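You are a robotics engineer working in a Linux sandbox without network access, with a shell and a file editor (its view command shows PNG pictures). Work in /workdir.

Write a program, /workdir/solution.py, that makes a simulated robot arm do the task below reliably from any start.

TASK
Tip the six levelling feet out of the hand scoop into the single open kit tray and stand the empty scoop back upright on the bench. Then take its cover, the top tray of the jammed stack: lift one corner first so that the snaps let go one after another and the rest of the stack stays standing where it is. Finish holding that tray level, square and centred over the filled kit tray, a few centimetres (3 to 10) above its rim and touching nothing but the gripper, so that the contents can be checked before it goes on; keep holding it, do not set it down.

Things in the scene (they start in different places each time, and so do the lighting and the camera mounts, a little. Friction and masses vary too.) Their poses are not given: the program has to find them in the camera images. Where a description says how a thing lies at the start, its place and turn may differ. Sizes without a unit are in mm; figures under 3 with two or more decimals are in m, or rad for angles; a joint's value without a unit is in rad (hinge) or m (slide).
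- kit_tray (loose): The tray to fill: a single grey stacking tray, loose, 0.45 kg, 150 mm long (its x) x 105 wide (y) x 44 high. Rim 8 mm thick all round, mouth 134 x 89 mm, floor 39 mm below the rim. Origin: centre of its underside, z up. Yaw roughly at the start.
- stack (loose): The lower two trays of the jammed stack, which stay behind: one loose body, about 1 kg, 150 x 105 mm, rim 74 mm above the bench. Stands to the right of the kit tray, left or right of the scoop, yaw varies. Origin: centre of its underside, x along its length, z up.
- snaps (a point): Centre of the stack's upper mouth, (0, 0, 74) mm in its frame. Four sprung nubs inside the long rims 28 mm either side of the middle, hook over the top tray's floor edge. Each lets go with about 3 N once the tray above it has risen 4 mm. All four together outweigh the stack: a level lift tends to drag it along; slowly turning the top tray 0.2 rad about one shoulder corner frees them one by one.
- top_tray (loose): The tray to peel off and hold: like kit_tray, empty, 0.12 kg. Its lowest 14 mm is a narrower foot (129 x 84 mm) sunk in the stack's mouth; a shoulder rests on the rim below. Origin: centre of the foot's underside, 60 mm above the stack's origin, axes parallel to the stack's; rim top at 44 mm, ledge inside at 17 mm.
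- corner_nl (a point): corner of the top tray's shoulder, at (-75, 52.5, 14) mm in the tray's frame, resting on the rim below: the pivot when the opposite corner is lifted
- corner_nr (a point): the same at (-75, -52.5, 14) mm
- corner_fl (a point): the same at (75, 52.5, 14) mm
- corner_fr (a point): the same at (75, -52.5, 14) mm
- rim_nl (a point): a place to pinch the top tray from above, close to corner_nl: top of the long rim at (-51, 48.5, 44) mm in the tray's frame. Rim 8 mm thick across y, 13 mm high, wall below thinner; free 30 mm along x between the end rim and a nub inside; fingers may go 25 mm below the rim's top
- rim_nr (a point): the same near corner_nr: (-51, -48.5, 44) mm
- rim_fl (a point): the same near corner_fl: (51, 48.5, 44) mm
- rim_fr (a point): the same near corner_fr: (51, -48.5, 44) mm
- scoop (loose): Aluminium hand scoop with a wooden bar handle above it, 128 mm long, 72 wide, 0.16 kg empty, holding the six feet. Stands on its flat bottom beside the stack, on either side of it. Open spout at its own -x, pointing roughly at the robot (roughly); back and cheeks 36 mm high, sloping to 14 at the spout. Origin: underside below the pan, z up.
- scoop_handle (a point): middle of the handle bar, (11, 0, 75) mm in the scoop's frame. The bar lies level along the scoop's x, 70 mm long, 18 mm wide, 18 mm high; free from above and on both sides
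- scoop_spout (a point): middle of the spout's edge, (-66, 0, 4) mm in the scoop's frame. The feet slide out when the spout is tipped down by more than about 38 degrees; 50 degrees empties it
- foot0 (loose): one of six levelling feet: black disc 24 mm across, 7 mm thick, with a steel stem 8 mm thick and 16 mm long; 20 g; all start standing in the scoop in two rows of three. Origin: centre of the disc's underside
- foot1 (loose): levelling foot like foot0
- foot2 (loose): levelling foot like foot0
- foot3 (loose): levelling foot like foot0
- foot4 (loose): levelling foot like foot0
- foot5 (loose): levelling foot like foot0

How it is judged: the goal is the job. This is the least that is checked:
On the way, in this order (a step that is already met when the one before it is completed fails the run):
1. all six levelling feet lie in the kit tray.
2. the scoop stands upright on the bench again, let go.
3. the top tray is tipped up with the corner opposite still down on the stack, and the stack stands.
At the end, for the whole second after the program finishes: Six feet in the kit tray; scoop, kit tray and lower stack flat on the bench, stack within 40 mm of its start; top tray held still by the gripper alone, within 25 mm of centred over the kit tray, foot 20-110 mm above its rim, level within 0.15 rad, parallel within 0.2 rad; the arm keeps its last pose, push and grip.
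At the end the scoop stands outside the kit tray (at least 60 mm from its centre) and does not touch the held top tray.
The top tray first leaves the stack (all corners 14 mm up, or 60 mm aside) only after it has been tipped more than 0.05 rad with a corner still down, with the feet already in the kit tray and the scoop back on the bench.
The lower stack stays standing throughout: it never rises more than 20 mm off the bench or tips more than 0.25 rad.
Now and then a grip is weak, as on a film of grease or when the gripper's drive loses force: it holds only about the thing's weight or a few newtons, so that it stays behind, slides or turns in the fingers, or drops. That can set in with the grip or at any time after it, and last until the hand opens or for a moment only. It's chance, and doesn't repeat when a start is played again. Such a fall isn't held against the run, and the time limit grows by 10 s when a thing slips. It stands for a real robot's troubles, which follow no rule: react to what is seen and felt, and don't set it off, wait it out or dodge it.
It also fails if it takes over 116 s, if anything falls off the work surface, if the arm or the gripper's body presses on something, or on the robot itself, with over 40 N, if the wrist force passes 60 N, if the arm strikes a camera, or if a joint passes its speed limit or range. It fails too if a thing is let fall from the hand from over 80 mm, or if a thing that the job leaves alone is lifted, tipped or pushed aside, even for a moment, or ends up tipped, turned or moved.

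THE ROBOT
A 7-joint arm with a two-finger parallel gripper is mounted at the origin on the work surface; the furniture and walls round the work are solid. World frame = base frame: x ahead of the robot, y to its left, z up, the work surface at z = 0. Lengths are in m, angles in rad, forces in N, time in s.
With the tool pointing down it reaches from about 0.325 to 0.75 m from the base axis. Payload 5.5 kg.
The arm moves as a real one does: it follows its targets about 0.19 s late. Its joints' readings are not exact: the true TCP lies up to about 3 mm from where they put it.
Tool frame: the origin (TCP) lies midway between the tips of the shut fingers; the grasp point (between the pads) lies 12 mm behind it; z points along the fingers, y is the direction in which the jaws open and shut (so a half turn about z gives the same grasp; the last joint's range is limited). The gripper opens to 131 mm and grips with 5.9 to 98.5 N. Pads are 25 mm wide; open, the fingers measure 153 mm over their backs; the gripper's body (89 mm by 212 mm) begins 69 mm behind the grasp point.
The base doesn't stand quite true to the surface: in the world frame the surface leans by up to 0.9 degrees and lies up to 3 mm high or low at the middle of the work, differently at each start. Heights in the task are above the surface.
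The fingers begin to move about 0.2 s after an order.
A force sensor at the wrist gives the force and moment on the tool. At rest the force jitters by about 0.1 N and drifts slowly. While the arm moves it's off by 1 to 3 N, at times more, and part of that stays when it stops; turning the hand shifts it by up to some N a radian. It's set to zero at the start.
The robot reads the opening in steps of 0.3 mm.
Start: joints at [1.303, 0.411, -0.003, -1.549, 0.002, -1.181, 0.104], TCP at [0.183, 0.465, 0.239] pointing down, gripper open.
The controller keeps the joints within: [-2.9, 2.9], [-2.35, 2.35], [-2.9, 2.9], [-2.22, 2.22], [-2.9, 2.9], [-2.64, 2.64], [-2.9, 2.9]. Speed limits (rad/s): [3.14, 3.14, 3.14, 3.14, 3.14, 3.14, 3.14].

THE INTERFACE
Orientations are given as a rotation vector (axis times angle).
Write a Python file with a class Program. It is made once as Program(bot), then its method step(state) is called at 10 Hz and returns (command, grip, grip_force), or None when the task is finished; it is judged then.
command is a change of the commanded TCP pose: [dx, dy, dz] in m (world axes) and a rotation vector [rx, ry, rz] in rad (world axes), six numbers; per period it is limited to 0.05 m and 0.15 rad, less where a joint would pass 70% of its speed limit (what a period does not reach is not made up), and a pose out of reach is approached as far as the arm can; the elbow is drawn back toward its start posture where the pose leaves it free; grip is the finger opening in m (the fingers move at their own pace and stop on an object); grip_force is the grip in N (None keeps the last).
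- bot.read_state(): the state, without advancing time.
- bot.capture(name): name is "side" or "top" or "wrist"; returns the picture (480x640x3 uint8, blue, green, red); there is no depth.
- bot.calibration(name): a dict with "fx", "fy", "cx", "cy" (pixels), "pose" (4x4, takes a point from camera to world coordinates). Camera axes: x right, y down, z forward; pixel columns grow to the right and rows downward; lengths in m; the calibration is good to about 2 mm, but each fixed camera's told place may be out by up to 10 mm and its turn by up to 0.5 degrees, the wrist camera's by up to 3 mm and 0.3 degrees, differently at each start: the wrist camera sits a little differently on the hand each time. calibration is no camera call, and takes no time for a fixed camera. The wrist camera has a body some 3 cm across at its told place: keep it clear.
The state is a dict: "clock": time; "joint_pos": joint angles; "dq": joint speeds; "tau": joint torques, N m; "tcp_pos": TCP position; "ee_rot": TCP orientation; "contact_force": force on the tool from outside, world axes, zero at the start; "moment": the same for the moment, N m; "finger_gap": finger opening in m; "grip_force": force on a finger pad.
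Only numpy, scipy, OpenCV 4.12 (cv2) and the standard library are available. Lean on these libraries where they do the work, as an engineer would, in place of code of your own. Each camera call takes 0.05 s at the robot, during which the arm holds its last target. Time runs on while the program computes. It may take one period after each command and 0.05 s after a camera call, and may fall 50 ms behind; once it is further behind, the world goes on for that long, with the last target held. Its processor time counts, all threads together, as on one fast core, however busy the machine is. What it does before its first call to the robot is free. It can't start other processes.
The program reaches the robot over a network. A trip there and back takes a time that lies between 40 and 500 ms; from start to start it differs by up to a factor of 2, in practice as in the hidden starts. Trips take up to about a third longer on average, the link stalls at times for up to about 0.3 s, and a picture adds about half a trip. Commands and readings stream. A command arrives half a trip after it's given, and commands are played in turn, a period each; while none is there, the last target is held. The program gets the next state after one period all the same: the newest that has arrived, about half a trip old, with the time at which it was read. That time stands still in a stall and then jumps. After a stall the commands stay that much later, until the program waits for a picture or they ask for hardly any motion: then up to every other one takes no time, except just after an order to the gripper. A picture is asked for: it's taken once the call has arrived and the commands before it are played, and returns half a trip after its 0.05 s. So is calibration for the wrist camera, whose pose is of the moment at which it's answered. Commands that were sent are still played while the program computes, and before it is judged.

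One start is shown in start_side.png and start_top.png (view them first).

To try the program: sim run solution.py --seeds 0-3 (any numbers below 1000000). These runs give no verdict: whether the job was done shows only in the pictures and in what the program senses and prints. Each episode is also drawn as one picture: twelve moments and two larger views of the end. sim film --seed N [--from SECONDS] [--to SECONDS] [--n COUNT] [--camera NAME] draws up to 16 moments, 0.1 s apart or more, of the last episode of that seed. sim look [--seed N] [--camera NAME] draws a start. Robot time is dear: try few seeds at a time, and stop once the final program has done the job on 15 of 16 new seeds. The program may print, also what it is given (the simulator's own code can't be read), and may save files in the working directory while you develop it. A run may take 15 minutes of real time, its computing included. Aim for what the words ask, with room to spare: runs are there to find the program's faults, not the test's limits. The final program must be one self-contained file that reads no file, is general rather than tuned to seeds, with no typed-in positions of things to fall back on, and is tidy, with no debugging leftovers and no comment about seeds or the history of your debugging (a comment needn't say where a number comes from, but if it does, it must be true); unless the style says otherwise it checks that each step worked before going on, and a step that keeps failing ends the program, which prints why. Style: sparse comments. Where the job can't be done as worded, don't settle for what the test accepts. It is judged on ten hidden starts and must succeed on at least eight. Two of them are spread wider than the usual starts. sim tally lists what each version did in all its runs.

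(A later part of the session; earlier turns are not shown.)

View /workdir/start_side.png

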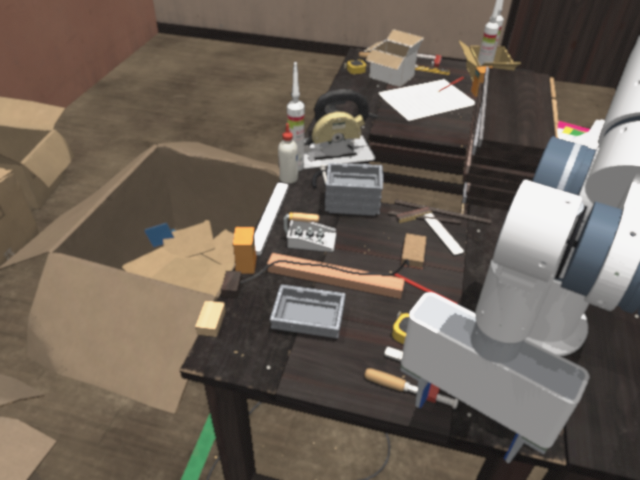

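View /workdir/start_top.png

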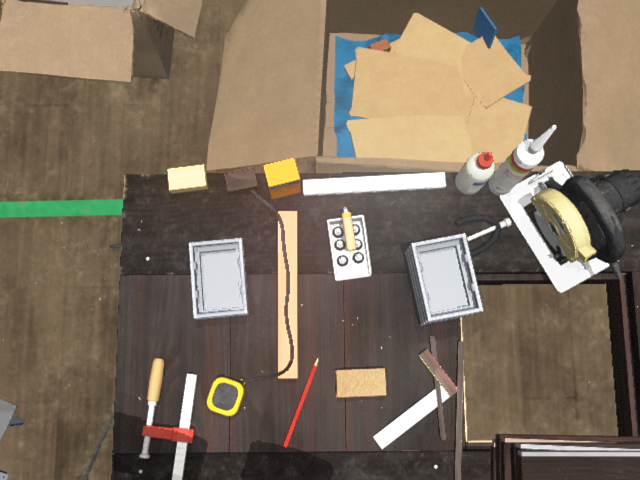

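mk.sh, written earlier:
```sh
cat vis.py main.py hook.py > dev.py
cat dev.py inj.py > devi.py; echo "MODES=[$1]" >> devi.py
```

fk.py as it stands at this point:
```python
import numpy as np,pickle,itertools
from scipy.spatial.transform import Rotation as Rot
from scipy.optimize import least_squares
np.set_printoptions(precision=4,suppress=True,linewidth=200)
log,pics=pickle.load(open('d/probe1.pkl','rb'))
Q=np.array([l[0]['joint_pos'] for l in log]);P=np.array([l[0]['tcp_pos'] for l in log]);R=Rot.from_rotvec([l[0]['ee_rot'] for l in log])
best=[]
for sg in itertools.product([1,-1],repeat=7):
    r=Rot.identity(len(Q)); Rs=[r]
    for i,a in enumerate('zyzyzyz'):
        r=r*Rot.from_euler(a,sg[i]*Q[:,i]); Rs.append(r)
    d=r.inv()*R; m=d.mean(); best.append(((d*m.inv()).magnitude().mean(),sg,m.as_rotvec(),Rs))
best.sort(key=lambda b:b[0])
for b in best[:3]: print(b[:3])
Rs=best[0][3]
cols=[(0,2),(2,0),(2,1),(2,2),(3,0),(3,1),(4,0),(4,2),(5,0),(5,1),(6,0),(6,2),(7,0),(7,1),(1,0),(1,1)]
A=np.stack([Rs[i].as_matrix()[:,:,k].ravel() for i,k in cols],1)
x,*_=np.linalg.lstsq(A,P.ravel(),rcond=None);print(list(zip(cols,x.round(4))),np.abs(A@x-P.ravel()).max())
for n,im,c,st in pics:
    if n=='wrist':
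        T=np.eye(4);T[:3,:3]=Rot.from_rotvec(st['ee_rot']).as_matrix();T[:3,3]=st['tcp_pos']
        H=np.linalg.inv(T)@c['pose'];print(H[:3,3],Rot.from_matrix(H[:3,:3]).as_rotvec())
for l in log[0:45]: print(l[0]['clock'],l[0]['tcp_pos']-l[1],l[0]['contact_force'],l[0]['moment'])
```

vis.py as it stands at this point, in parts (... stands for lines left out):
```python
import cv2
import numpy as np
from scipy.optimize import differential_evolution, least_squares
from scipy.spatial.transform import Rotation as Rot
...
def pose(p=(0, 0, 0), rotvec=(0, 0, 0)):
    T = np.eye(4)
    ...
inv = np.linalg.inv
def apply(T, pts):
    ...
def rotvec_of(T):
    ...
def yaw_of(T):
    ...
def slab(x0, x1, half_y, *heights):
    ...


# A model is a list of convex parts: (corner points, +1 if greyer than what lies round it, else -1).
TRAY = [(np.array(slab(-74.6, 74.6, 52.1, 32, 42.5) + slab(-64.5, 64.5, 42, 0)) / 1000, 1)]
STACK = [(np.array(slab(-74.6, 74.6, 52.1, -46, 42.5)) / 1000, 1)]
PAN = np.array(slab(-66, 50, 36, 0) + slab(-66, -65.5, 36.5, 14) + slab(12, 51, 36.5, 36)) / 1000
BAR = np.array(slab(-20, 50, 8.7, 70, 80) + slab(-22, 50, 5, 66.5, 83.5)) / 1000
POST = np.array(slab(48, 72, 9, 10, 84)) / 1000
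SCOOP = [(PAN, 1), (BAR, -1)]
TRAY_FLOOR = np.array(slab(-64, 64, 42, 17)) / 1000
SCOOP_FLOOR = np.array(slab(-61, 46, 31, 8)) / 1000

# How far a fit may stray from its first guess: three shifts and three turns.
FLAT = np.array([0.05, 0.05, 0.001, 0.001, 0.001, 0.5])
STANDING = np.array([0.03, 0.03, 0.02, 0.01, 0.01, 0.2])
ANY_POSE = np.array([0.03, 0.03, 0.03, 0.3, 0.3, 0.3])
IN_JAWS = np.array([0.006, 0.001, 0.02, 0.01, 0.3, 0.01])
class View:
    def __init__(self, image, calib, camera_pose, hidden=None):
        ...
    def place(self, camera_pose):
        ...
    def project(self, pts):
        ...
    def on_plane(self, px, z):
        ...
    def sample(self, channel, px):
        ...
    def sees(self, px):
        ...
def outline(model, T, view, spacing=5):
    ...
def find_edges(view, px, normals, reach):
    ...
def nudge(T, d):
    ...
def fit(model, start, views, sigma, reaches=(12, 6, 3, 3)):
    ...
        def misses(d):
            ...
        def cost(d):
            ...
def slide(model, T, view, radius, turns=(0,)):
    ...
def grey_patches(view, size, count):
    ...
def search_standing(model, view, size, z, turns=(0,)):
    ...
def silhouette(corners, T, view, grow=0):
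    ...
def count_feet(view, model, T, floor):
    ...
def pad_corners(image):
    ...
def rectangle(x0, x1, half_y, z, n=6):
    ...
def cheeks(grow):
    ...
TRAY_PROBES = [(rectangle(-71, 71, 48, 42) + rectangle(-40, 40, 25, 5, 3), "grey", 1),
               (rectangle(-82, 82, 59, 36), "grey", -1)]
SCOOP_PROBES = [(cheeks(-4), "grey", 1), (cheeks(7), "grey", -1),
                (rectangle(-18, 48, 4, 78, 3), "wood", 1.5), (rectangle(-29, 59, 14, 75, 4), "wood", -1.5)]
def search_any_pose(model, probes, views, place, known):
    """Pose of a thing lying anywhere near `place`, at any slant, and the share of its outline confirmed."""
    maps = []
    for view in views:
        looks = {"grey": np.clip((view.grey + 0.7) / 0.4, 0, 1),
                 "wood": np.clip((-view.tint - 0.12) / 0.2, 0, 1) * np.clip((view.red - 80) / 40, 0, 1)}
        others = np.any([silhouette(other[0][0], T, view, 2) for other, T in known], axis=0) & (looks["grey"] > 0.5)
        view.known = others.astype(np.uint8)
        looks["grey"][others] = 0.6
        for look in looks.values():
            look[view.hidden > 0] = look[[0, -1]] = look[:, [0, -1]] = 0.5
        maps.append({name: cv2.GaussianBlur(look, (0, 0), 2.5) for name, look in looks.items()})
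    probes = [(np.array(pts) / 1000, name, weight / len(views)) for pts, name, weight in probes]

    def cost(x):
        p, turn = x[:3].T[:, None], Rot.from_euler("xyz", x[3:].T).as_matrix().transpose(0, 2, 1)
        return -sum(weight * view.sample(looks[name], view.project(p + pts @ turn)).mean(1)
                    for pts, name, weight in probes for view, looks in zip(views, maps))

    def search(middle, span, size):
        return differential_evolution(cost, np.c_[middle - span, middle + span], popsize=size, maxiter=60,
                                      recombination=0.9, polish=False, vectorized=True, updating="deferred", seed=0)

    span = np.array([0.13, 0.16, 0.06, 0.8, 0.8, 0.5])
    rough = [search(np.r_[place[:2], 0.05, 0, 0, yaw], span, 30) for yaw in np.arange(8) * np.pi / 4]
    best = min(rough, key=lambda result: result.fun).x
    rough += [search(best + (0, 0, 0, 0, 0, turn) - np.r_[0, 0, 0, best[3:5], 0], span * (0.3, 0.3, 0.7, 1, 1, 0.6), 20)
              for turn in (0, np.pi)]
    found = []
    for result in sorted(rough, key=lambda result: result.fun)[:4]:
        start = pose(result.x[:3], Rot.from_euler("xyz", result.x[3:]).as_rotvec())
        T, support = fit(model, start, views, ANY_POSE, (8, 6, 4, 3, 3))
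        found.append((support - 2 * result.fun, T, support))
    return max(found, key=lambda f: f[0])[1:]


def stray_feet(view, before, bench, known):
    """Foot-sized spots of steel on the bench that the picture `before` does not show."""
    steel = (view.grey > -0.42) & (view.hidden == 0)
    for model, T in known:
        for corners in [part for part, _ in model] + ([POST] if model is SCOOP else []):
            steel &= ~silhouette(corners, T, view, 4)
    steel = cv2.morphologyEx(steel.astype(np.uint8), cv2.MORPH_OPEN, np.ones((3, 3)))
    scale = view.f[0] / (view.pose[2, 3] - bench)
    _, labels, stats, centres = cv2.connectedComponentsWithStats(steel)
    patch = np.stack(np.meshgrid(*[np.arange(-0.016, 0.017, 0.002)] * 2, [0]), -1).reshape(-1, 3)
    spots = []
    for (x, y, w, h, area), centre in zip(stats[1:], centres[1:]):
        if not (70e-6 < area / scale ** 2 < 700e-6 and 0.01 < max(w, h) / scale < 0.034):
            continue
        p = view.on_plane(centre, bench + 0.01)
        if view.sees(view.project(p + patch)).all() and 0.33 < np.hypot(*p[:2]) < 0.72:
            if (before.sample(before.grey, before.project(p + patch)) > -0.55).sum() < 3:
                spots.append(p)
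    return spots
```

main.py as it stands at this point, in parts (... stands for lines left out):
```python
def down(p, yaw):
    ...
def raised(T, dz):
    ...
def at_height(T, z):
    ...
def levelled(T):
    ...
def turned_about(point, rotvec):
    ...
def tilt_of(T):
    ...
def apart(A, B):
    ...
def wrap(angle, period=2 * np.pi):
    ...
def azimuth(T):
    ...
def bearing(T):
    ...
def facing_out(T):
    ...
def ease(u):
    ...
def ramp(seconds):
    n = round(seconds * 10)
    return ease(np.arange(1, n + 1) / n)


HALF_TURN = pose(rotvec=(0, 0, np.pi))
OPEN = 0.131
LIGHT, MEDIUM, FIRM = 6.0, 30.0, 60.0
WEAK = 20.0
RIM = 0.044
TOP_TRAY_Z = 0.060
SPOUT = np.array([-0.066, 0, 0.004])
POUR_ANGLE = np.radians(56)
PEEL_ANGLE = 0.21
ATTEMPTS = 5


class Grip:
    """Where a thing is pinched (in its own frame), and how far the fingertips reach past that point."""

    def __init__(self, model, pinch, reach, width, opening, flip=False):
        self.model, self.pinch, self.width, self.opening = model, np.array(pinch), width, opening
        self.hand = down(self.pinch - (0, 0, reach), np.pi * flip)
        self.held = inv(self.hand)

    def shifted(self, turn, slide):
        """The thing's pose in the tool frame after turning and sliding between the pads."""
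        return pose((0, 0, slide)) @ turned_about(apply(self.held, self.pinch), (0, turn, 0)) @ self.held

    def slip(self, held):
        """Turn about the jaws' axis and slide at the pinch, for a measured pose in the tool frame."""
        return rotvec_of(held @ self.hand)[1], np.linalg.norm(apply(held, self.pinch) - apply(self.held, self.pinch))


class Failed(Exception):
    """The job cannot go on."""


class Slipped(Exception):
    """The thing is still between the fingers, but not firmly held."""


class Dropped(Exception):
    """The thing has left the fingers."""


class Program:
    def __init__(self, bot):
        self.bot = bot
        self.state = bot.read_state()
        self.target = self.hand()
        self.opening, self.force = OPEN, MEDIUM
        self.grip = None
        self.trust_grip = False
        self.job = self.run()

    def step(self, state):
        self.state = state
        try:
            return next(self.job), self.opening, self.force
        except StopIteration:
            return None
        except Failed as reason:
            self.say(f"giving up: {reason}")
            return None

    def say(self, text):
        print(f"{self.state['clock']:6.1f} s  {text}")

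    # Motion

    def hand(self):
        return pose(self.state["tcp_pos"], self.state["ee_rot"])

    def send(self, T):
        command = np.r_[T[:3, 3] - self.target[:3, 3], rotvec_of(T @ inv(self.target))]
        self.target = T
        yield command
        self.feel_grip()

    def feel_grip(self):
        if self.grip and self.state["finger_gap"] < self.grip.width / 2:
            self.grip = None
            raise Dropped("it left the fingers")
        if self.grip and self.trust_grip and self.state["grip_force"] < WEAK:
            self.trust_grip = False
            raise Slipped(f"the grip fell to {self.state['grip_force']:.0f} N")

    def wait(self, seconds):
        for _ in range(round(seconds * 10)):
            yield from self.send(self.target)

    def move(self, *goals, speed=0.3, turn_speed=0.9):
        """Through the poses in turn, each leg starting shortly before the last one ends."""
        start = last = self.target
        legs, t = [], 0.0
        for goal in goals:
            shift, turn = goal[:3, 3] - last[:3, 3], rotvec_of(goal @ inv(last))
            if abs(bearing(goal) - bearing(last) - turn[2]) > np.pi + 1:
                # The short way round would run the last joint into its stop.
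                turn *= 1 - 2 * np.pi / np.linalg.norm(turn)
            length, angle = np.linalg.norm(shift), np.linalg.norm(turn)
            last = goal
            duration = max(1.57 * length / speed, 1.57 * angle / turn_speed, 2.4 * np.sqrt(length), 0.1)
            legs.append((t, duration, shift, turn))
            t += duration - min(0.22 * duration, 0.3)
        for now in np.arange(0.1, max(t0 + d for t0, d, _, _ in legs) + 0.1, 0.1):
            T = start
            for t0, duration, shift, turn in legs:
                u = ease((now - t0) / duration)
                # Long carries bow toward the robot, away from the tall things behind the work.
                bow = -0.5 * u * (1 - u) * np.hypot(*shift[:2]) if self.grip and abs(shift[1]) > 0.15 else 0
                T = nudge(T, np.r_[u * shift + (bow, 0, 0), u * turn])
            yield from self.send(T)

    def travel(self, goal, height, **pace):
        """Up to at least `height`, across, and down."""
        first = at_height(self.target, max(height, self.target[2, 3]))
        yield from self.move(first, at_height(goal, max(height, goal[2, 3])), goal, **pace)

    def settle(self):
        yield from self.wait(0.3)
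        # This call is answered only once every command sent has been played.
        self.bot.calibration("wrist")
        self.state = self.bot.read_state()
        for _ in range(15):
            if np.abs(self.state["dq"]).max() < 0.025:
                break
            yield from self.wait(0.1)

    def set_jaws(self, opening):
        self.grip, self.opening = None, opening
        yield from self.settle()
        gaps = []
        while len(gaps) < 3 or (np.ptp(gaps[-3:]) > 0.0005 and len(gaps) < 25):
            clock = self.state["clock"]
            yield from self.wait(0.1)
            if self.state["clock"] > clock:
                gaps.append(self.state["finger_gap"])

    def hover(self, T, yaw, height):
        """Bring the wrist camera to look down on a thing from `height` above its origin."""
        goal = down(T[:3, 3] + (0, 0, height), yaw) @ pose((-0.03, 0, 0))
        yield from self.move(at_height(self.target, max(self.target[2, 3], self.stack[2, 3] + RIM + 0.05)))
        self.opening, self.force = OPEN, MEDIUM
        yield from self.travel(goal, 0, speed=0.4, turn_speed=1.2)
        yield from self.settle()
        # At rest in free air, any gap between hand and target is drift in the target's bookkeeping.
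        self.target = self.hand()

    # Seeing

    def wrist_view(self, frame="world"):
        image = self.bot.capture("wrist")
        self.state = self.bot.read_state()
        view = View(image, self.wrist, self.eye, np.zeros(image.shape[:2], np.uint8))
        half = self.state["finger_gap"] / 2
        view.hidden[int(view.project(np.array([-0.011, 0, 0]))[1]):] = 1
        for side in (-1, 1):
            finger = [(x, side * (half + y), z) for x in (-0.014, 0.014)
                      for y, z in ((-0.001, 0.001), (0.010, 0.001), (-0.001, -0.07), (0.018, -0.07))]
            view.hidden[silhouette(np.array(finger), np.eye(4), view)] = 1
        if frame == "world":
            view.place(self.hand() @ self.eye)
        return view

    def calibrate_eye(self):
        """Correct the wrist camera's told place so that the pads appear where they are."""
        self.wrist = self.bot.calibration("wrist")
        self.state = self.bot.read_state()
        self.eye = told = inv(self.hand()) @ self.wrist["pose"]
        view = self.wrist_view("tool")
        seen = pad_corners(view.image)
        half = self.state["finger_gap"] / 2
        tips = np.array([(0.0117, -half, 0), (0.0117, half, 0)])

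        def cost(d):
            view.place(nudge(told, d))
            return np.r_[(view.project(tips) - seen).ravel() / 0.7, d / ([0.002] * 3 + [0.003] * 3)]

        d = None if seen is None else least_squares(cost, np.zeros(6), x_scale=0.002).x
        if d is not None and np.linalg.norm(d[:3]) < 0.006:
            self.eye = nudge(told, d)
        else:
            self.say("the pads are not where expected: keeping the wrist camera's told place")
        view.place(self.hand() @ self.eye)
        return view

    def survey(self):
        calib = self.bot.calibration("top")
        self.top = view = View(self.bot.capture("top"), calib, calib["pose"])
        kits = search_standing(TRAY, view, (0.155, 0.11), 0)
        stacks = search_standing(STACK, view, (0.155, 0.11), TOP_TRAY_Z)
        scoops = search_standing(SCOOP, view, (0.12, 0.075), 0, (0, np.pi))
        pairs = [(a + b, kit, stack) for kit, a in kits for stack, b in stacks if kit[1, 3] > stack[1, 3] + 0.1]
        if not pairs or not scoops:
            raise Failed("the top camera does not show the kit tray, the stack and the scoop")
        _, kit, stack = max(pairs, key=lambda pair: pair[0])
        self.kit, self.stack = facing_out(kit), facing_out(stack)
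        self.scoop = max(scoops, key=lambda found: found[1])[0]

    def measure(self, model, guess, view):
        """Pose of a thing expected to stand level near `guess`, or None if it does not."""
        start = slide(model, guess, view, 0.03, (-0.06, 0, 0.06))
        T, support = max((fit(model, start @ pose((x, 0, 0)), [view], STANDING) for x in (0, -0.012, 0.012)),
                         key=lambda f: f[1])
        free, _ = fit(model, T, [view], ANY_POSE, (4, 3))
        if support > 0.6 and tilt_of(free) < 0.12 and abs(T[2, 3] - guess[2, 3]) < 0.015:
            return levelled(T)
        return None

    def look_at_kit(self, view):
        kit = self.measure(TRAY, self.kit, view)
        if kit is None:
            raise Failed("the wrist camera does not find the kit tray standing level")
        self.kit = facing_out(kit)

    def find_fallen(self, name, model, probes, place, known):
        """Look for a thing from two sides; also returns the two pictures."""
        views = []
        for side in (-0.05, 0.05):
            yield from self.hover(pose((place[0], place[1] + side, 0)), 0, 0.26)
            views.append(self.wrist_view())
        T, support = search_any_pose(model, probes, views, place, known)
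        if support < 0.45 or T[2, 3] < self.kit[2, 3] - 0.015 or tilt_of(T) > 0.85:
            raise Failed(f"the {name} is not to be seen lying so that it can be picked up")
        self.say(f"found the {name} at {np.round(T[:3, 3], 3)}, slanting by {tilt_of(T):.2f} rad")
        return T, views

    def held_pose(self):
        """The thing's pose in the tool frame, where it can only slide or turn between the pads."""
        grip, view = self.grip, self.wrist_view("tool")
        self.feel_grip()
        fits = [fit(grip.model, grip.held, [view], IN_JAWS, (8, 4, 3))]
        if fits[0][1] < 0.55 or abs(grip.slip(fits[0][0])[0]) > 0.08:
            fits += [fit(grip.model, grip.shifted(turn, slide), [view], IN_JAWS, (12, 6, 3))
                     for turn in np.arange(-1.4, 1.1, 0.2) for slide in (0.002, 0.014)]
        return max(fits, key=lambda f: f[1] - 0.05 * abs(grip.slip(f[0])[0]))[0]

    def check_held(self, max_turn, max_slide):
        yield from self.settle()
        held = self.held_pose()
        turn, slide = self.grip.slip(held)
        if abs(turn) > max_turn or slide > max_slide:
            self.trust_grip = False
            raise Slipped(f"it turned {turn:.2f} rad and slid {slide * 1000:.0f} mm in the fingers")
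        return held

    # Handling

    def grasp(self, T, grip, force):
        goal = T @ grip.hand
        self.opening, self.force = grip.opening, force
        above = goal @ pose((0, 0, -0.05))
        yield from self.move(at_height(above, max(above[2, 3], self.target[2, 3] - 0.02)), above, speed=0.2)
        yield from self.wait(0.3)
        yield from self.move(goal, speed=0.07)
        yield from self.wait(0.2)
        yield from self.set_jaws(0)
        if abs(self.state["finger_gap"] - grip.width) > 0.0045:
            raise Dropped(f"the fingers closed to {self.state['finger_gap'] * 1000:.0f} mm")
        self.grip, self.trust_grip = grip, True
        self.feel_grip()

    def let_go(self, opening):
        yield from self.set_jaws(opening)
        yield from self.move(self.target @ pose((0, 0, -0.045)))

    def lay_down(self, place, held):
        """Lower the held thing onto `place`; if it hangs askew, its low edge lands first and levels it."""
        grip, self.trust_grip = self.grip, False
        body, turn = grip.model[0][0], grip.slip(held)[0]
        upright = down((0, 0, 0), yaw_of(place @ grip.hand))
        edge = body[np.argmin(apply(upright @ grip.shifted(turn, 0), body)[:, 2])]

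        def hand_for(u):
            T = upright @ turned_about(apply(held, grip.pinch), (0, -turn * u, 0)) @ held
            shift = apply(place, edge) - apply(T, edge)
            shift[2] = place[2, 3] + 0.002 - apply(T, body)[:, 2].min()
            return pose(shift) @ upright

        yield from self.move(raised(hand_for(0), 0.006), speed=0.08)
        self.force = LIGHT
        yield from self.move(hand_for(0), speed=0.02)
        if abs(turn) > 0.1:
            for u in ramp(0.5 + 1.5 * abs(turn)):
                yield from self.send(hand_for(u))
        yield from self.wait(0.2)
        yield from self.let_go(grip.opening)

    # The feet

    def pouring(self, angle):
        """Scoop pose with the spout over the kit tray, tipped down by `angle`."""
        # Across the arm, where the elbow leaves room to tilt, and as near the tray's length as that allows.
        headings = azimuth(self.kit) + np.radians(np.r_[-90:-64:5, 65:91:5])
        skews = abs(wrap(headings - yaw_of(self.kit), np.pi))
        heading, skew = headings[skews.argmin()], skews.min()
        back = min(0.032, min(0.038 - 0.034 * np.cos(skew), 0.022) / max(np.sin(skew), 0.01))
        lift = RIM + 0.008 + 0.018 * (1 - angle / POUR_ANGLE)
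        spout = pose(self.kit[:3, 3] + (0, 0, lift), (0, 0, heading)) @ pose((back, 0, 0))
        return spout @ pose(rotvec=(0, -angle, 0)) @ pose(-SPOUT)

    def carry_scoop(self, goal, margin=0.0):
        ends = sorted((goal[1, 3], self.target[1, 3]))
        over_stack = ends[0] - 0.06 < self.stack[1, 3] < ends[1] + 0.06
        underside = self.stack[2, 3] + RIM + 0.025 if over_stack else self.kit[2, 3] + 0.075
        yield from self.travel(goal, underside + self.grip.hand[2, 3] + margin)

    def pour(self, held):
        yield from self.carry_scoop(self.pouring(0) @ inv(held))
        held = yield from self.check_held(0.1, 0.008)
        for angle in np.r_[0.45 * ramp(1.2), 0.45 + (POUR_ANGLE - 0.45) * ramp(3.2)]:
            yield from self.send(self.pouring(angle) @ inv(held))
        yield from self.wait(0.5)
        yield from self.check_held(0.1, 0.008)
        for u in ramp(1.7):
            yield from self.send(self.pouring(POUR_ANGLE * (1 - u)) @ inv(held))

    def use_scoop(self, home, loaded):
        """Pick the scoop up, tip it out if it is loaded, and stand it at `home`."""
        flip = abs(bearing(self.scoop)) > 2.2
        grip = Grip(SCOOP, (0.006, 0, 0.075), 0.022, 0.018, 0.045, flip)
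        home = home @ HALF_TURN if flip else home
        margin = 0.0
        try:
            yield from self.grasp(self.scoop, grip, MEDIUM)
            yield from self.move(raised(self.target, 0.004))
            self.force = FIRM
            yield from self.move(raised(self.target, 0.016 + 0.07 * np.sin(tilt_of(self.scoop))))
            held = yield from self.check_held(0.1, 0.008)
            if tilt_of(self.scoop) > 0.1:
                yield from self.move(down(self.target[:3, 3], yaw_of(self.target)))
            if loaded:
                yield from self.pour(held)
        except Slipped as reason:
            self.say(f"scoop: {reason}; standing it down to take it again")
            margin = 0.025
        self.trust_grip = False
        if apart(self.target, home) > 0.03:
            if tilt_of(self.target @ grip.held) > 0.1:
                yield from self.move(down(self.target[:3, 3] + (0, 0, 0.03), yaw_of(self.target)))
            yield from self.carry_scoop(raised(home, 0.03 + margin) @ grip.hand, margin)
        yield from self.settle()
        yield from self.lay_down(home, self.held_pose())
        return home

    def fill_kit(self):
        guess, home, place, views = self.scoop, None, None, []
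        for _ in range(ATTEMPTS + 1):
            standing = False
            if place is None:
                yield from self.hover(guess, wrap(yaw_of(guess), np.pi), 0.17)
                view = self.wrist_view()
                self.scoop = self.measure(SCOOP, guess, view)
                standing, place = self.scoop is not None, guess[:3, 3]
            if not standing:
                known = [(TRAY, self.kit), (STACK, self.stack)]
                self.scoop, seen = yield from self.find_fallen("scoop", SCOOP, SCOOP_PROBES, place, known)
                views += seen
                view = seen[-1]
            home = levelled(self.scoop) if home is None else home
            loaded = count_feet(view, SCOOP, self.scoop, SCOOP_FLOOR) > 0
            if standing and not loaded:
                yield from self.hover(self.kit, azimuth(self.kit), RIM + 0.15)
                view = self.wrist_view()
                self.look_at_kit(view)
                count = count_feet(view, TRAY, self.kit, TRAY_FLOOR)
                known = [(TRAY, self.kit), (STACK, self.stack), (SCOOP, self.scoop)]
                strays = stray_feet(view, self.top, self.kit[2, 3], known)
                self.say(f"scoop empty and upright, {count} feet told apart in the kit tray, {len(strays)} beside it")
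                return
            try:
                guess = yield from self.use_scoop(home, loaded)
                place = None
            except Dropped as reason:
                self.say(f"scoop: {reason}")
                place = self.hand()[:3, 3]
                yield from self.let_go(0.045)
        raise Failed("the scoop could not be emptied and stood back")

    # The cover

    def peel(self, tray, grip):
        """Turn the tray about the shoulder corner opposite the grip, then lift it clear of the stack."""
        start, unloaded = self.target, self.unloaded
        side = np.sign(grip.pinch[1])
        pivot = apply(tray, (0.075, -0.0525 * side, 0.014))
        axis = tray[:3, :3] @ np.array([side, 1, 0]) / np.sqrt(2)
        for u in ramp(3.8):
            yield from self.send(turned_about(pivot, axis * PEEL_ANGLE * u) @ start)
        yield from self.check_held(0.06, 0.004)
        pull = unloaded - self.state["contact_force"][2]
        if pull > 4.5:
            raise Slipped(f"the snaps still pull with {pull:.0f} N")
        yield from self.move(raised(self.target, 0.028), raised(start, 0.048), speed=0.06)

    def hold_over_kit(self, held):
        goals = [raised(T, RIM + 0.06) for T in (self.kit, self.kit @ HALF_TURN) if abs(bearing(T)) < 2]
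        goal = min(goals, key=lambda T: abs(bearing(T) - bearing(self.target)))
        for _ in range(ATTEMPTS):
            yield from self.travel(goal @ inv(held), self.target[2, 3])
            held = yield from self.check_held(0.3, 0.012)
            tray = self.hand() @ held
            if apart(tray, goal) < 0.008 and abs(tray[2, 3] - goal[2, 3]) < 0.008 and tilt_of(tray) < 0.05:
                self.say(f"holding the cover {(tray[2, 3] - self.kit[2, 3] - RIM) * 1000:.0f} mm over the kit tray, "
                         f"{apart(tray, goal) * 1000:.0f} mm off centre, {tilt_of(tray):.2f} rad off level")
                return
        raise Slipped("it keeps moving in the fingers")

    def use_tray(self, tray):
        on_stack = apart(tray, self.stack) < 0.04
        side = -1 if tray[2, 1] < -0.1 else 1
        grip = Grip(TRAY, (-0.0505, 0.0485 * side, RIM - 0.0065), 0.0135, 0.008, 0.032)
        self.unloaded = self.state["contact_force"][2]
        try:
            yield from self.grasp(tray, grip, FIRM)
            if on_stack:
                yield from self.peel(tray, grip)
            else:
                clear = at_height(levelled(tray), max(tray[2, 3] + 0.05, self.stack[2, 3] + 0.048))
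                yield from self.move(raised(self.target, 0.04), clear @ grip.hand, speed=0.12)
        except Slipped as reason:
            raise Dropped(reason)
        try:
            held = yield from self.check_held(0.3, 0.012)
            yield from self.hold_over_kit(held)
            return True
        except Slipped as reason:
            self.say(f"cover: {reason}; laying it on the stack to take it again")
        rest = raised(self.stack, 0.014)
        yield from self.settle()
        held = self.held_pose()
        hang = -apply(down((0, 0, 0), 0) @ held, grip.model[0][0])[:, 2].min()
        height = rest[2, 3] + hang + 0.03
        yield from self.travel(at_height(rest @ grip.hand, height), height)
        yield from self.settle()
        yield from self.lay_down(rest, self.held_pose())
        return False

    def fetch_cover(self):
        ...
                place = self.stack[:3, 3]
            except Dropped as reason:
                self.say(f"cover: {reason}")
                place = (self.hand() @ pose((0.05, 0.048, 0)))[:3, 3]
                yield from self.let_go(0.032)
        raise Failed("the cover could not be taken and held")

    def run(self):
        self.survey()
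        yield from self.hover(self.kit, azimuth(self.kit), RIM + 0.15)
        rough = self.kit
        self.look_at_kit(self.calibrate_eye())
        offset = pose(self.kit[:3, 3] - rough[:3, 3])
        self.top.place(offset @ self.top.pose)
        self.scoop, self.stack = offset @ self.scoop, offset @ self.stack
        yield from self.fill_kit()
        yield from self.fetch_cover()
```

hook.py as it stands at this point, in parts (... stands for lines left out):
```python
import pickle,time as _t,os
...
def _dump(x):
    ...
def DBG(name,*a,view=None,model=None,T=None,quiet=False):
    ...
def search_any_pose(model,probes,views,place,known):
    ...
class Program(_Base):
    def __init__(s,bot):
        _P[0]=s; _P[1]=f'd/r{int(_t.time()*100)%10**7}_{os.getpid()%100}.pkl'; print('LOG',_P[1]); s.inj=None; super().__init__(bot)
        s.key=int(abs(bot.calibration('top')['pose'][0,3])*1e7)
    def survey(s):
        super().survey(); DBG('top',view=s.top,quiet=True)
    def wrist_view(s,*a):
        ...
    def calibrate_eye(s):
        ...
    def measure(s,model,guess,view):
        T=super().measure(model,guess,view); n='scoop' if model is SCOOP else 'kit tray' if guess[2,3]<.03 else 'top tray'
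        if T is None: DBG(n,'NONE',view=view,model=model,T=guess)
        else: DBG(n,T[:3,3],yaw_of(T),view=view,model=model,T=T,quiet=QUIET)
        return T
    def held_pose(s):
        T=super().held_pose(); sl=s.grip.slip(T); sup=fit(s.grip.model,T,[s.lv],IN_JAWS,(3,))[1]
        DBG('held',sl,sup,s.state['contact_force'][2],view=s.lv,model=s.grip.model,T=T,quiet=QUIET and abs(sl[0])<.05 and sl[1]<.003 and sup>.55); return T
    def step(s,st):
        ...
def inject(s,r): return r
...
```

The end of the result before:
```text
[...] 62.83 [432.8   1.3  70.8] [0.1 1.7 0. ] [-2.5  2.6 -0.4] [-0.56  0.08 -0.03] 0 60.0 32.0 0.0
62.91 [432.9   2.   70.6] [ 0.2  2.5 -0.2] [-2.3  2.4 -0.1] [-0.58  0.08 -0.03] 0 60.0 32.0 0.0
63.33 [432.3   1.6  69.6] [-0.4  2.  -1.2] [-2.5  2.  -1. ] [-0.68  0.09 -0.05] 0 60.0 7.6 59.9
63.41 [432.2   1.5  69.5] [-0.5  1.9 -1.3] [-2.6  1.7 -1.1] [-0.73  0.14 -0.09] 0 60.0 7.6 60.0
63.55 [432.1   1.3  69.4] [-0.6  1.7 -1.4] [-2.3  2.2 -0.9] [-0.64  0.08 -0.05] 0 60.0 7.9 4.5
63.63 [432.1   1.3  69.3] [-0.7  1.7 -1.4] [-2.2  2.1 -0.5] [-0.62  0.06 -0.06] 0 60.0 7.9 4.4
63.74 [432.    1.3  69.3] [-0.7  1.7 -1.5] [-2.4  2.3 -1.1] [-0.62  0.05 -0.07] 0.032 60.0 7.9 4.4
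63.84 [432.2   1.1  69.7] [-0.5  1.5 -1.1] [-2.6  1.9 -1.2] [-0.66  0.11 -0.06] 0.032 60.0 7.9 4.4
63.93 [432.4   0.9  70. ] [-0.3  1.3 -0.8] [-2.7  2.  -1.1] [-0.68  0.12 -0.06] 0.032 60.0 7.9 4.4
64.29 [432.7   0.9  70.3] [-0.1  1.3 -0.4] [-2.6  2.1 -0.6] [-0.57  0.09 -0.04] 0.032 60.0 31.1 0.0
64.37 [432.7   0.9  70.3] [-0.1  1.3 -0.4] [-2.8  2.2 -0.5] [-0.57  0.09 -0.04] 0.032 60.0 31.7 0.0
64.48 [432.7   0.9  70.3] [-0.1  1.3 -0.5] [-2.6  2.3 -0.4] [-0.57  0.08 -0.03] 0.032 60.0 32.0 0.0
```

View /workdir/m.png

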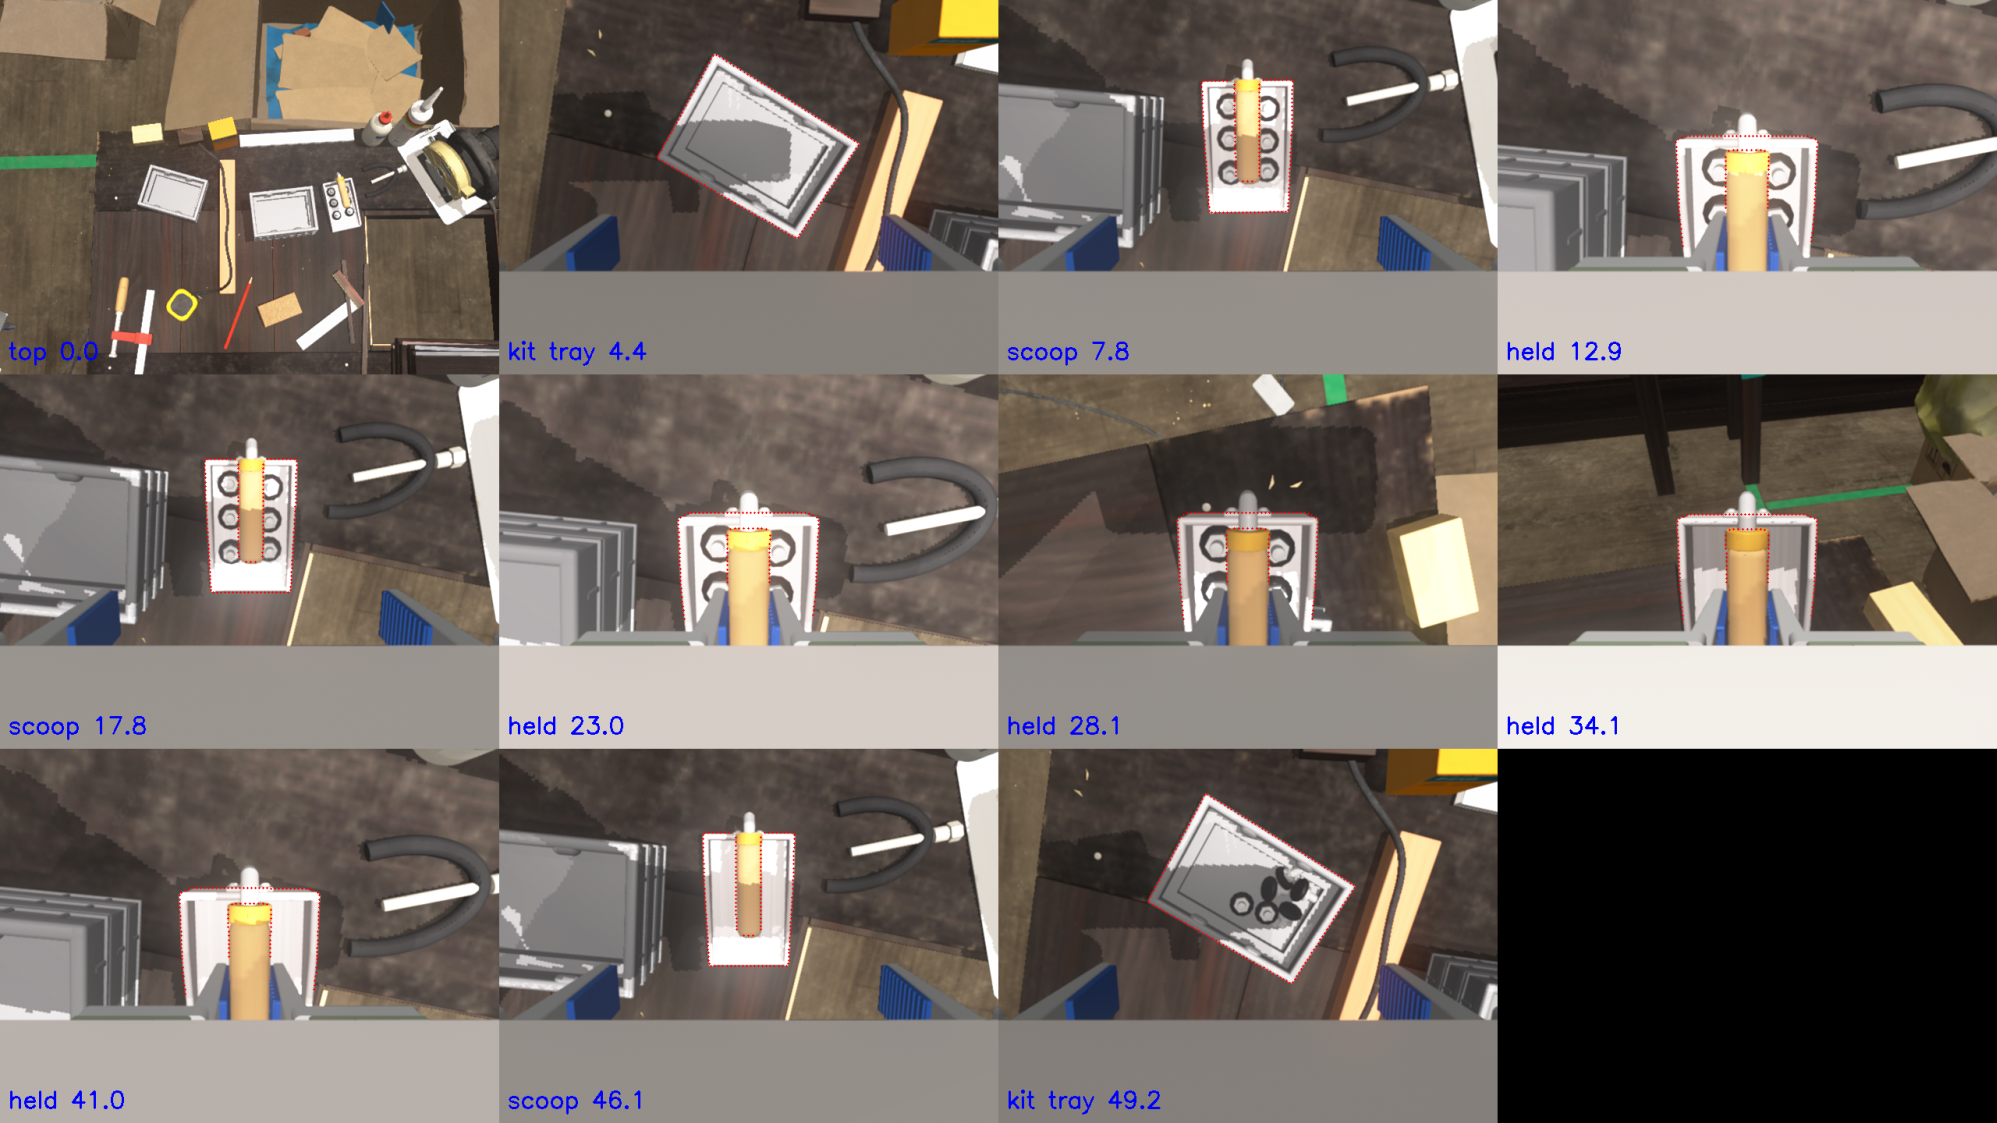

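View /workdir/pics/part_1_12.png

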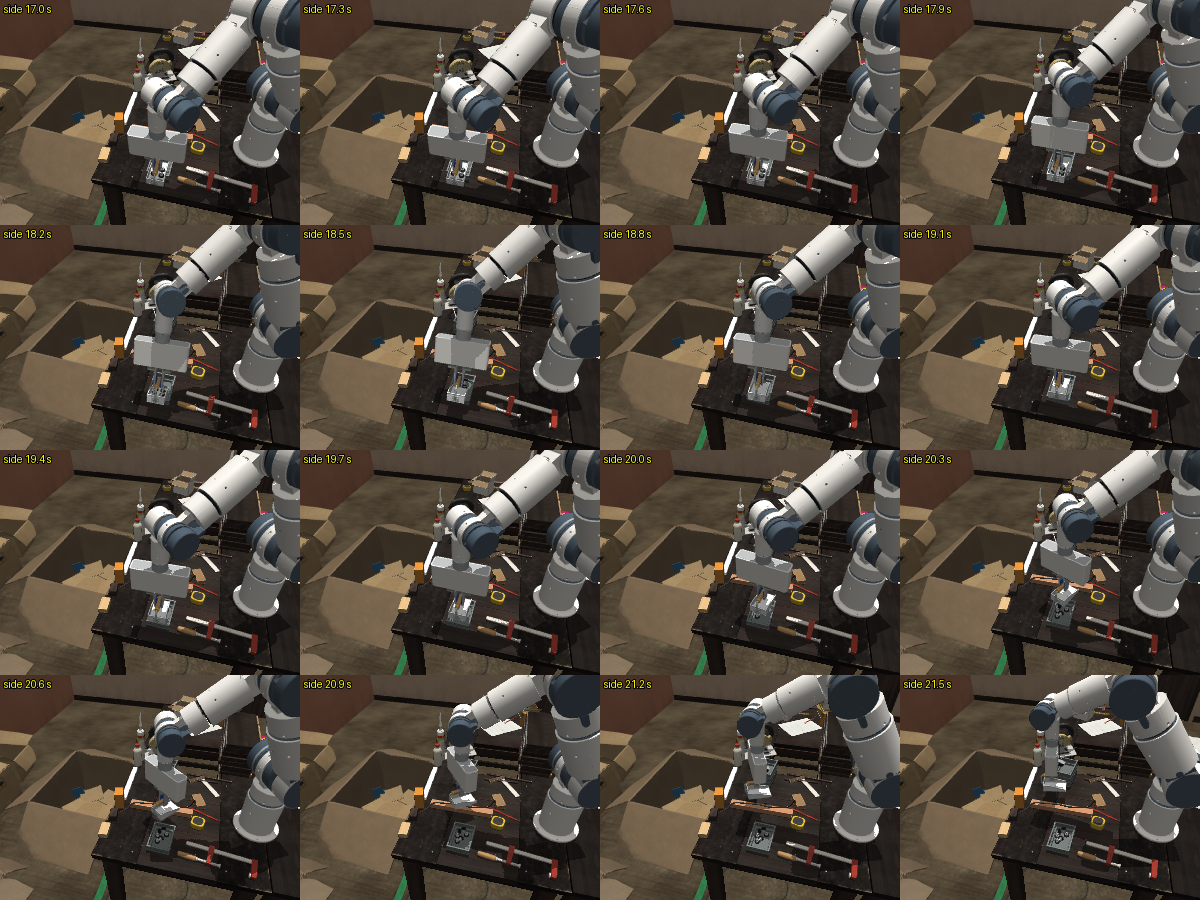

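```bash
cd /workdir; python3 - <<'E'
import numpy as np,pickle
log,pics=pickle.load(open('d/probe1.pkl','rb'))
def bp(i,u,v,z):
    c=pics[i-1][2];d=c['pose'][:3,:3]@[(u-c['cx'])/c['fx'],(v-c['cy'])/c['fy'],1];o=c['pose'][:3,3];return (o+d*(z-o[2])/d[2]).round(3)
print('box base',bp(6,1086-640,657-480,.005),bp(6,1147-640,648-480,.005))
for z in(.08,.1,.12):print('top',z,bp(6,1112-640,585-480,z),bp(6,1184-640,573-480,z))
print('bar',bp(7,1470-1280,521-480,.005),bp(7,1890-1280,497-480,.005))
E
python3 - <<'E'
v=open('/workdir/vis.py').read()
a=v.index('def stray_feet')
v=v[:a]+'''def count_strays(view, before, known):
    """Foot-sized spots of steel, off the known things, that a picture from the same place did not show."""
    was_grey = cv2.dilate((before.grey > -0.6).astype(np.uint8), np.ones((11, 11)))
    steel = (view.grey > -0.35) & (was_grey == 0) & (view.hidden == 0)
    for corners, T in known:
        steel &= ~silhouette(corners, T, view, 6)
    steel = cv2.morphologyEx(steel.astype(np.uint8), cv2.MORPH_OPEN, np.ones((5, 5)))
    areas = cv2.connectedComponentsWithStats(steel)[2][1:, cv2.CC_STAT_AREA] * (view.pose[2, 3] / view.f[0]) ** 2
    return int(((areas > 70e-6) & (areas < 700e-6)).sum())
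'''
v=v.replace('POST = np.array(slab(48, 72, 9, 10, 84)) / 1000\n','').replace("TRAY_FLOOR =","SCOOP_BOX = np.array(slab(-70, 75, 40, 0, 85)) / 1000\nTRAY_FLOOR =")
v=v.replace("span = np.array([0.13, 0.16, 0.06,","span = np.array([0.13, 0.16, 0.065,").replace("np.r_[place[:2], 0.05,","np.r_[place[:2], 0.055,")
open('/workdir/vis.py','w').write(v)
s=open('/workdir/main.py').read()
def rep(a,b):
    global s
    assert a in s,a
    s=s.replace(a,b)
def between(a,b,new):
    global s
    i=s.index(a);j=s.index(b,i);s=s[:i]+new+s[j:]
rep("WEAK = 20.0","WEAK = 25.0")
between("    def look_at_kit","    def held_pose",'''    def find_fallen(self, name, model, probes, place, others):
        """Look for a thing from two sides; returns its pose and the last picture."""
        views = []
        for side in (-0.05, 0.05):
            yield from self.hover(pose((place[0], place[1] + side, 0)), 0, 0.29)
            views.append(self.wrist_view())
        kit = self.measure(TRAY, self.kit, views[-1])
        if kit is not None and apart(kit, self.kit) > 0.004:
            self.kit = at_height(kit, self.kit[2, 3])
        T, support = search_any_pose(model, probes, views, place, [(TRAY, self.kit)] + others)
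        if support < 0.45 or T[2, 3] < self.kit[2, 3] - 0.015 or tilt_of(T) > 0.85:
            raise Failed(f"the {name} is not to be seen lying so that it can be picked up")
        self.say(f"found the {name} at {np.round(T[:3, 3], 3)}, slanting by {tilt_of(T):.2f} rad")
        return T, views[-1]

    def measure_kit(self, view):
        kit = self.measure(TRAY, self.kit, view)
        if kit is None:
            raise Failed("the wrist camera does not find the kit tray standing level")
        self.kit = kit

''')
between("    def held_pose","    # Handling",'''    def held_pose(self):
        """The thing's pose in the tool frame, where it can only slide or turn between the pads, and its support."""
        grip, view = self.grip, self.wrist_view("tool")
        self.feel_grip()
        held, support = fit(grip.model, grip.held, [view], IN_JAWS, (8, 4, 3))
        if support > 0.55 and abs(grip.slip(held)[0]) < 0.08:
            return held, support
        other = max((fit(grip.model, grip.shifted(turn, drop), [view], IN_JAWS, (12, 6, 3))
                     for turn in np.arange(-1.4, 1.1, 0.2) for drop in (0.002, 0.014)),
                    key=lambda f: f[1] - 0.1 * abs(grip.slip(f[0])[0]))
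        return other if other[1] > support + 0.1 else (held, support)

    def check_held(self, max_turn, max_slide):
        yield from self.settle()
        held, support = self.held_pose()
        turn, slid = self.grip.slip(held)
        if support < 0.25:
            raise Slipped("it is not seen where the fingers should hold it")
        if abs(turn) > max_turn or slid > max_slide:
            raise Slipped(f"it turned {turn:.2f} rad and slid {slid * 1000:.0f} mm in the fingers")
        return held

''')
rep('''    def lay_down(self, place, held):
        """Lower the held thing onto `place`; if it hangs askew, its low edge lands first and levels it."""
        grip, self.trust_grip = self.grip, False
''','''    def lay_down(self, place):
        """Lower the held thing onto `place`; if it hangs askew, its low edge lands first and levels it."""
        yield from self.settle()
        grip, held = self.grip, self.held_pose()[0]
''')
rep("lift = RIM + 0.008 + 0.018 * (1 - angle / POUR_ANGLE)","lift = RIM + 0.022 - 0.014 * ease(angle / 0.45)")
between("    def pour(self","    def use_scoop",'''    def pour(self, held):
        yield from self.carry_scoop(self.pouring(0) @ inv(held))
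        held = yield from self.check_held(0.1, 0.008)
        angle, trouble = 0.0, None
        try:
            for angle in POUR_ANGLE * ramp(5.0):
                yield from self.send(self.pouring(angle) @ inv(held))
            yield from self.wait(0.4)
            yield from self.check_held(0.1, 0.008)
        except Slipped as reason:
            trouble = reason
        # Feet may still be sliding, so the spout stays over the tray until the scoop is level.
        self.trust_grip = False
        for u in ramp(0.7 + angle):
            yield from self.send(self.pouring(angle * (1 - u)) @ inv(held))
        if trouble:
            raise trouble

''')
between('''        if apart(self.target, home) > 0.03:''',"    # The cover",'''        if apart(self.target, home) > 0.03:
            yield from self.carry_scoop(raised(home, 0.03 + margin) @ grip.hand, margin)
        yield from self.lay_down(home)
        return home

    def find_scoop(self, guess, fell_at):
        """Update the scoop's pose; tells whether it stands at `guess` and whether feet lie in it."""
        scoop = None
        if fell_at is None:
            yield from self.hover(guess, wrap(yaw_of(guess), np.pi), 0.17)
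            view = self.wrist_view()
            scoop = self.measure(SCOOP, guess, view)
        standing = scoop is not None
        if not standing:
            place = guess[:3, 3] if fell_at is None else fell_at
            scoop, view = yield from self.find_fallen("scoop", SCOOP, SCOOP_PROBES, place, [(STACK, self.stack)])
        self.scoop = scoop
        return standing, count_feet(view, SCOOP, scoop, SCOOP_FLOOR) > 0

    def tip_out_scoop(self):
        yield from self.find_scoop(self.scoop, None)
        home, loaded = levelled(self.scoop), True
        for _ in range(ATTEMPTS):
            guess, fell_at = home, None
            try:
                guess = yield from self.use_scoop(home, loaded)
            except Dropped as reason:
                self.say(f"scoop: {reason}")
                fell_at = self.hand()[:3, 3]
                yield from self.let_go(0.045)
            standing, loaded = yield from self.find_scoop(guess, fell_at)
            if standing and not loaded:
                return
        raise Failed("the scoop could not be emptied and stood back")

    def check_kit(self, lookout, before):
        """Feet can hide one another, so the count is backed by a look for any that missed the tray."""
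        yield from self.hover(*lookout)
        view = self.wrist_view()
        self.measure_kit(view)
        feet = count_feet(view, TRAY, self.kit, TRAY_FLOOR)
        strays = count_strays(view, before, [(TRAY[0][0], self.kit), (SCOOP_BOX, self.scoop)])
        if feet < 3 or (strays and feet < 6):
            raise Failed(f"only {feet} feet show in the kit tray, and {strays} beside it")
        self.say(f"scoop empty and upright; {feet} feet told apart in the kit tray, {strays} seen beside it")

''')
rep('''    def peel(self, tray, grip):
        """Turn the tray about the shoulder corner opposite the grip, then lift it clear of the stack."""
        start, unloaded = self.target, self.unloaded
''','''    def peel(self, tray, grip, unloaded):
        """Turn the tray about the shoulder corner opposite the grip, then lift it clear of the stack."""
        start = self.target
''')
rep("self.check_held(0.06, 0.004)","self.check_held(0.08, 0.006)")
between("    def use_tray","    def run",'''    def lift_cover(self, tray):
        side = -1 if tray[2, 1] < -0.1 else 1
        grip = Grip(TRAY, (-0.0505, 0.0485 * side, RIM - 0.0065), 0.0135, 0.008, 0.032)
        unloaded = self.state["contact_force"][2]
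        yield from self.grasp(tray, grip, FIRM)
        if apart(tray, self.stack) < 0.04:
            yield from self.peel(tray, grip, unloaded)
        else:
            clear = at_height(levelled(tray), max(tray[2, 3] + 0.05, self.stack[2, 3] + 0.048))
            yield from self.move(raised(self.target, 0.04), clear @ grip.hand, speed=0.12)

    def return_cover(self):
        self.trust_grip = False
        yield from self.settle()
        hang = apply(self.held_pose()[0], TRAY[0][0])[:, 2].max()
        rest = raised(self.stack, 0.014)
        height = rest[2, 3] + hang + 0.03
        yield from self.travel(at_height(rest @ self.grip.hand, height), height)
        yield from self.lay_down(rest)

    def find_cover(self, place):
        if np.hypot(*(place - self.stack[:3, 3])[:2]) < 0.1:
            yield from self.hover(self.stack, yaw_of(self.stack), RIM + 0.12)
            tray = self.measure(TRAY, self.stack, self.wrist_view())
            if tray is not None and abs(tray[2, 3] - self.stack[2, 3]) < 0.003:
                self.stack = tray
                return tray
        others = [(STACK, raised(self.stack, -0.03)), (SCOOP, self.scoop)]
        tray, _ = yield from self.find_fallen("cover", TRAY, TRAY_PROBES, place, others)
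        return facing_out(tray)

    def fetch_cover(self):
        yield from self.hover(self.stack, yaw_of(self.stack), RIM + 0.12)
        self.stack = tray = self.measure(TRAY, self.stack, self.wrist_view())
        if tray is None:
            raise Failed("the wrist camera does not find the stack standing level")
        for _ in range(ATTEMPTS):
            try:
                yield from self.lift_cover(tray)
                try:
                    yield from self.hold_over_kit()
                    return
                except Slipped as reason:
                    self.say(f"cover: {reason}; laying it on the stack to take it again")
                yield from self.return_cover()
                place = self.stack[:3, 3]
            except (Slipped, Dropped) as reason:
                self.say(f"cover: {reason}")
                place = self.hand()[:3, 3]
                yield from self.let_go(0.032)
            tray = yield from self.find_cover(place)
        raise Failed("the cover could not be taken and held")

''')
rep('''    def hold_over_kit(self, held):
''','''    def hold_over_kit(self):
        held = yield from self.check_held(0.3, 0.012)
''')
s=s[:s.index("    def run")]+'''    def run(self):
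        self.survey()
        lookout = (self.kit, azimuth(self.kit), RIM + 0.15)
        yield from self.hover(*lookout)
        before = self.calibrate_eye()
        self.measure_kit(before)
        # The top camera errs alike for all three things.
        offset = pose(self.kit[:3, 3] - lookout[0][:3, 3])
        self.scoop, self.stack = offset @ self.scoop, offset @ self.stack
        yield from self.tip_out_scoop()
        yield from self.check_kit(lookout, before)
        yield from self.fetch_cover()
'''
rep("self.top = view = View(","view = View(")
rep("self.kit, self.stack = facing_out(kit), facing_out(stack)","self.kit, self.stack = kit, facing_out(stack)")
open('/workdir/main.py','w').write(s)
h=open('/workdir/hook.py').read()
h=h.replace('''    def survey(s):
        super().survey(); DBG('top',view=s.top,quiet=True)
''','').replace("T=super().held_pose(); sl=s.grip.slip(T); sup=fit(s.grip.model,T,[s.lv],IN_JAWS,(3,))[1]","T,sup=super().held_pose(); sl=s.grip.slip(T)").replace("sup>.55); return T","sup>.55); return T,sup")
open('/workdir/hook.py','w').write(h)
E
sh mk.sh ""; sim run dev.py --seeds 20-27
```

```text
box base [0.669 0.043 0.005] [ 0.679 -0.016  0.005]
top 0.08 [0.688 0.037 0.08 ] [ 0.701 -0.026  0.08 ]
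top 0.1 [0.668 0.045 0.1  ] [ 0.681 -0.013  0.1  ]
top 0.12 [0.649 0.053 0.12 ] [ 0.661 -0.001  0.12 ]
bar [ 0.677 -0.022  0.005] [ 0.693 -0.316  0.005]
seed 20: ran (54.28 s, 0.81 s of it while the program computed)
  peaks (forces smoothed over 0.04 s; joint_speed as a share of its limit): {'wrist_N': 12.85, 'joint_speed': 0.43}
  printed:
    LOG d/r2172634_33.pkl
      13.5     .held [0.0388 0.0031] 0.75 -2.6818
      37.2 s  scoop empty and upright; 6 feet told apart in the kit tray, 0 seen beside it
      52.9 s  holding the cover 60 mm over the kit tray, 1 mm off centre, 0.01 rad off level
seed 21: ran (56.98 s, 0.64 s of it while the program computed)
  peaks (forces smoothed over 0.04 s; joint_speed as a share of its limit): {'wrist_N': 14.96, 'joint_speed': 0.35}
  printed:
    LOG d/r2172637_31.pkl
      36.4 s  scoop empty and upright; 6 feet told apart in the kit tray, 0 seen beside it
      55.5 s  holding the cover 60 mm over the kit tray, 1 mm off centre, 0.00 rad off level
seed 22: ran (56.63 s, 0.64 s of it while the program computed)
  peaks (forces smoothed over 0.04 s; joint_speed as a share of its limit): {'wrist_N': 15.06, 'joint_speed': 0.41}
  printed:
    LOG d/r2172665_34.pkl
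      37.4 s  scoop empty and upright; 6 feet told apart in the kit tray, 0 seen beside it
      55.2 s  holding the cover 61 mm over the kit tray, 1 mm off centre, 0.00 rad off level
seed 23: ran (54.93 s, 0.66 s of it while the program computed)
  peaks (forces smoothed over 0.04 s; joint_speed as a share of its limit): {'wrist_N': 14.3, 'joint_speed': 0.46}
  printed:
    LOG d/r2172646_37.pkl
      35.8 s  scoop empty and upright; 5 feet told apart in the kit tray, 0 seen beside it
      53.5 s  holding the cover 61 mm over the kit tray, 1 mm off centre, 0.02 rad off level
seed 24: ran (58.76 s, 0.71 s of it while the program computed)
  peaks (forces smoothed over 0.04 s; joint_speed as a share of its limit): {'wrist_N': 13.1, 'joint_speed': 0.4}
  printed:
    LOG d/r2182822_73.pkl
      39.6 s  scoop empty and upright; 6 feet told apart in the kit tray, 0 seen beside it
      57.3 s  holding the cover 60 mm over the kit tray, 1 mm off centre, 0.00 rad off level
seed 25: ran (56.19 s, 0.68 s of it while the program computed)
  peaks (forces smoothed over 0.04 s; joint_speed as a share of its limit): {'wrist_N': 12.98, 'joint_speed': 0.43}
  printed:
    LOG d/r2182833_76.pkl
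      36.3 s  scoop empty and upright; 6 feet told apart in the kit tray, 0 seen beside it
      54.7 s  holding the cover 60 mm over the kit tray, 1 mm off centre, 0.01 rad off level
seed 26: ran (59.24 s, 0.7 s of it while the program computed)
  peaks (forces smoothed over 0.04 s; joint_speed as a share of its limit): {'wrist_N': 11.42, 'joint_speed': 0.34}
  printed:
    LOG d/r2184676_89.pkl
      40.4 s  scoop empty and upright; 6 feet told apart in the kit tray, 0 seen beside it
      57.8 s  holding the cover 58 mm over the kit tray, 0 mm off centre, 0.03 rad off level
seed 27: ran (63.9 s, 0.68 s of it while the program computed)
  peaks (forces smoothed over 0.04 s; joint_speed as a share of its limit): {'wrist_N': 12.91, 'joint_speed': 0.43}
  printed:
    LOG d/r2185523_97.pkl
      14.0     .held [0.0413 0.0032] 0.7522 -3.0721
      26.5     .held [0.016  0.0033] 0.7611 -1.3726
      43.5 s  scoop empty and upright; 6 feet told apart in the kit tray, 0 seen beside it
      62.4 s  holding the cover 61 mm over the kit tray, 1 mm off centre, 0.00 rad off level
seed 20 drawn, picture: /workdir/pics/film_28_20.png
seed 21 drawn, picture: /workdir/pics/film_28_21.png
seed 22 drawn, picture: /workdir/pics/film_28_22.png
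seed 23 drawn, picture: /workdir/pics/film_28_23.png
seed 24 drawn, picture: /workdir/pics/film_28_24.png
seed 25 drawn, picture: /workdir/pics/film_28_25.png
seed 26 drawn, picture: /workdir/pics/film_28_26.png
seed 27 drawn, picture: /workdir/pics/film_28_27.png
8 run
```

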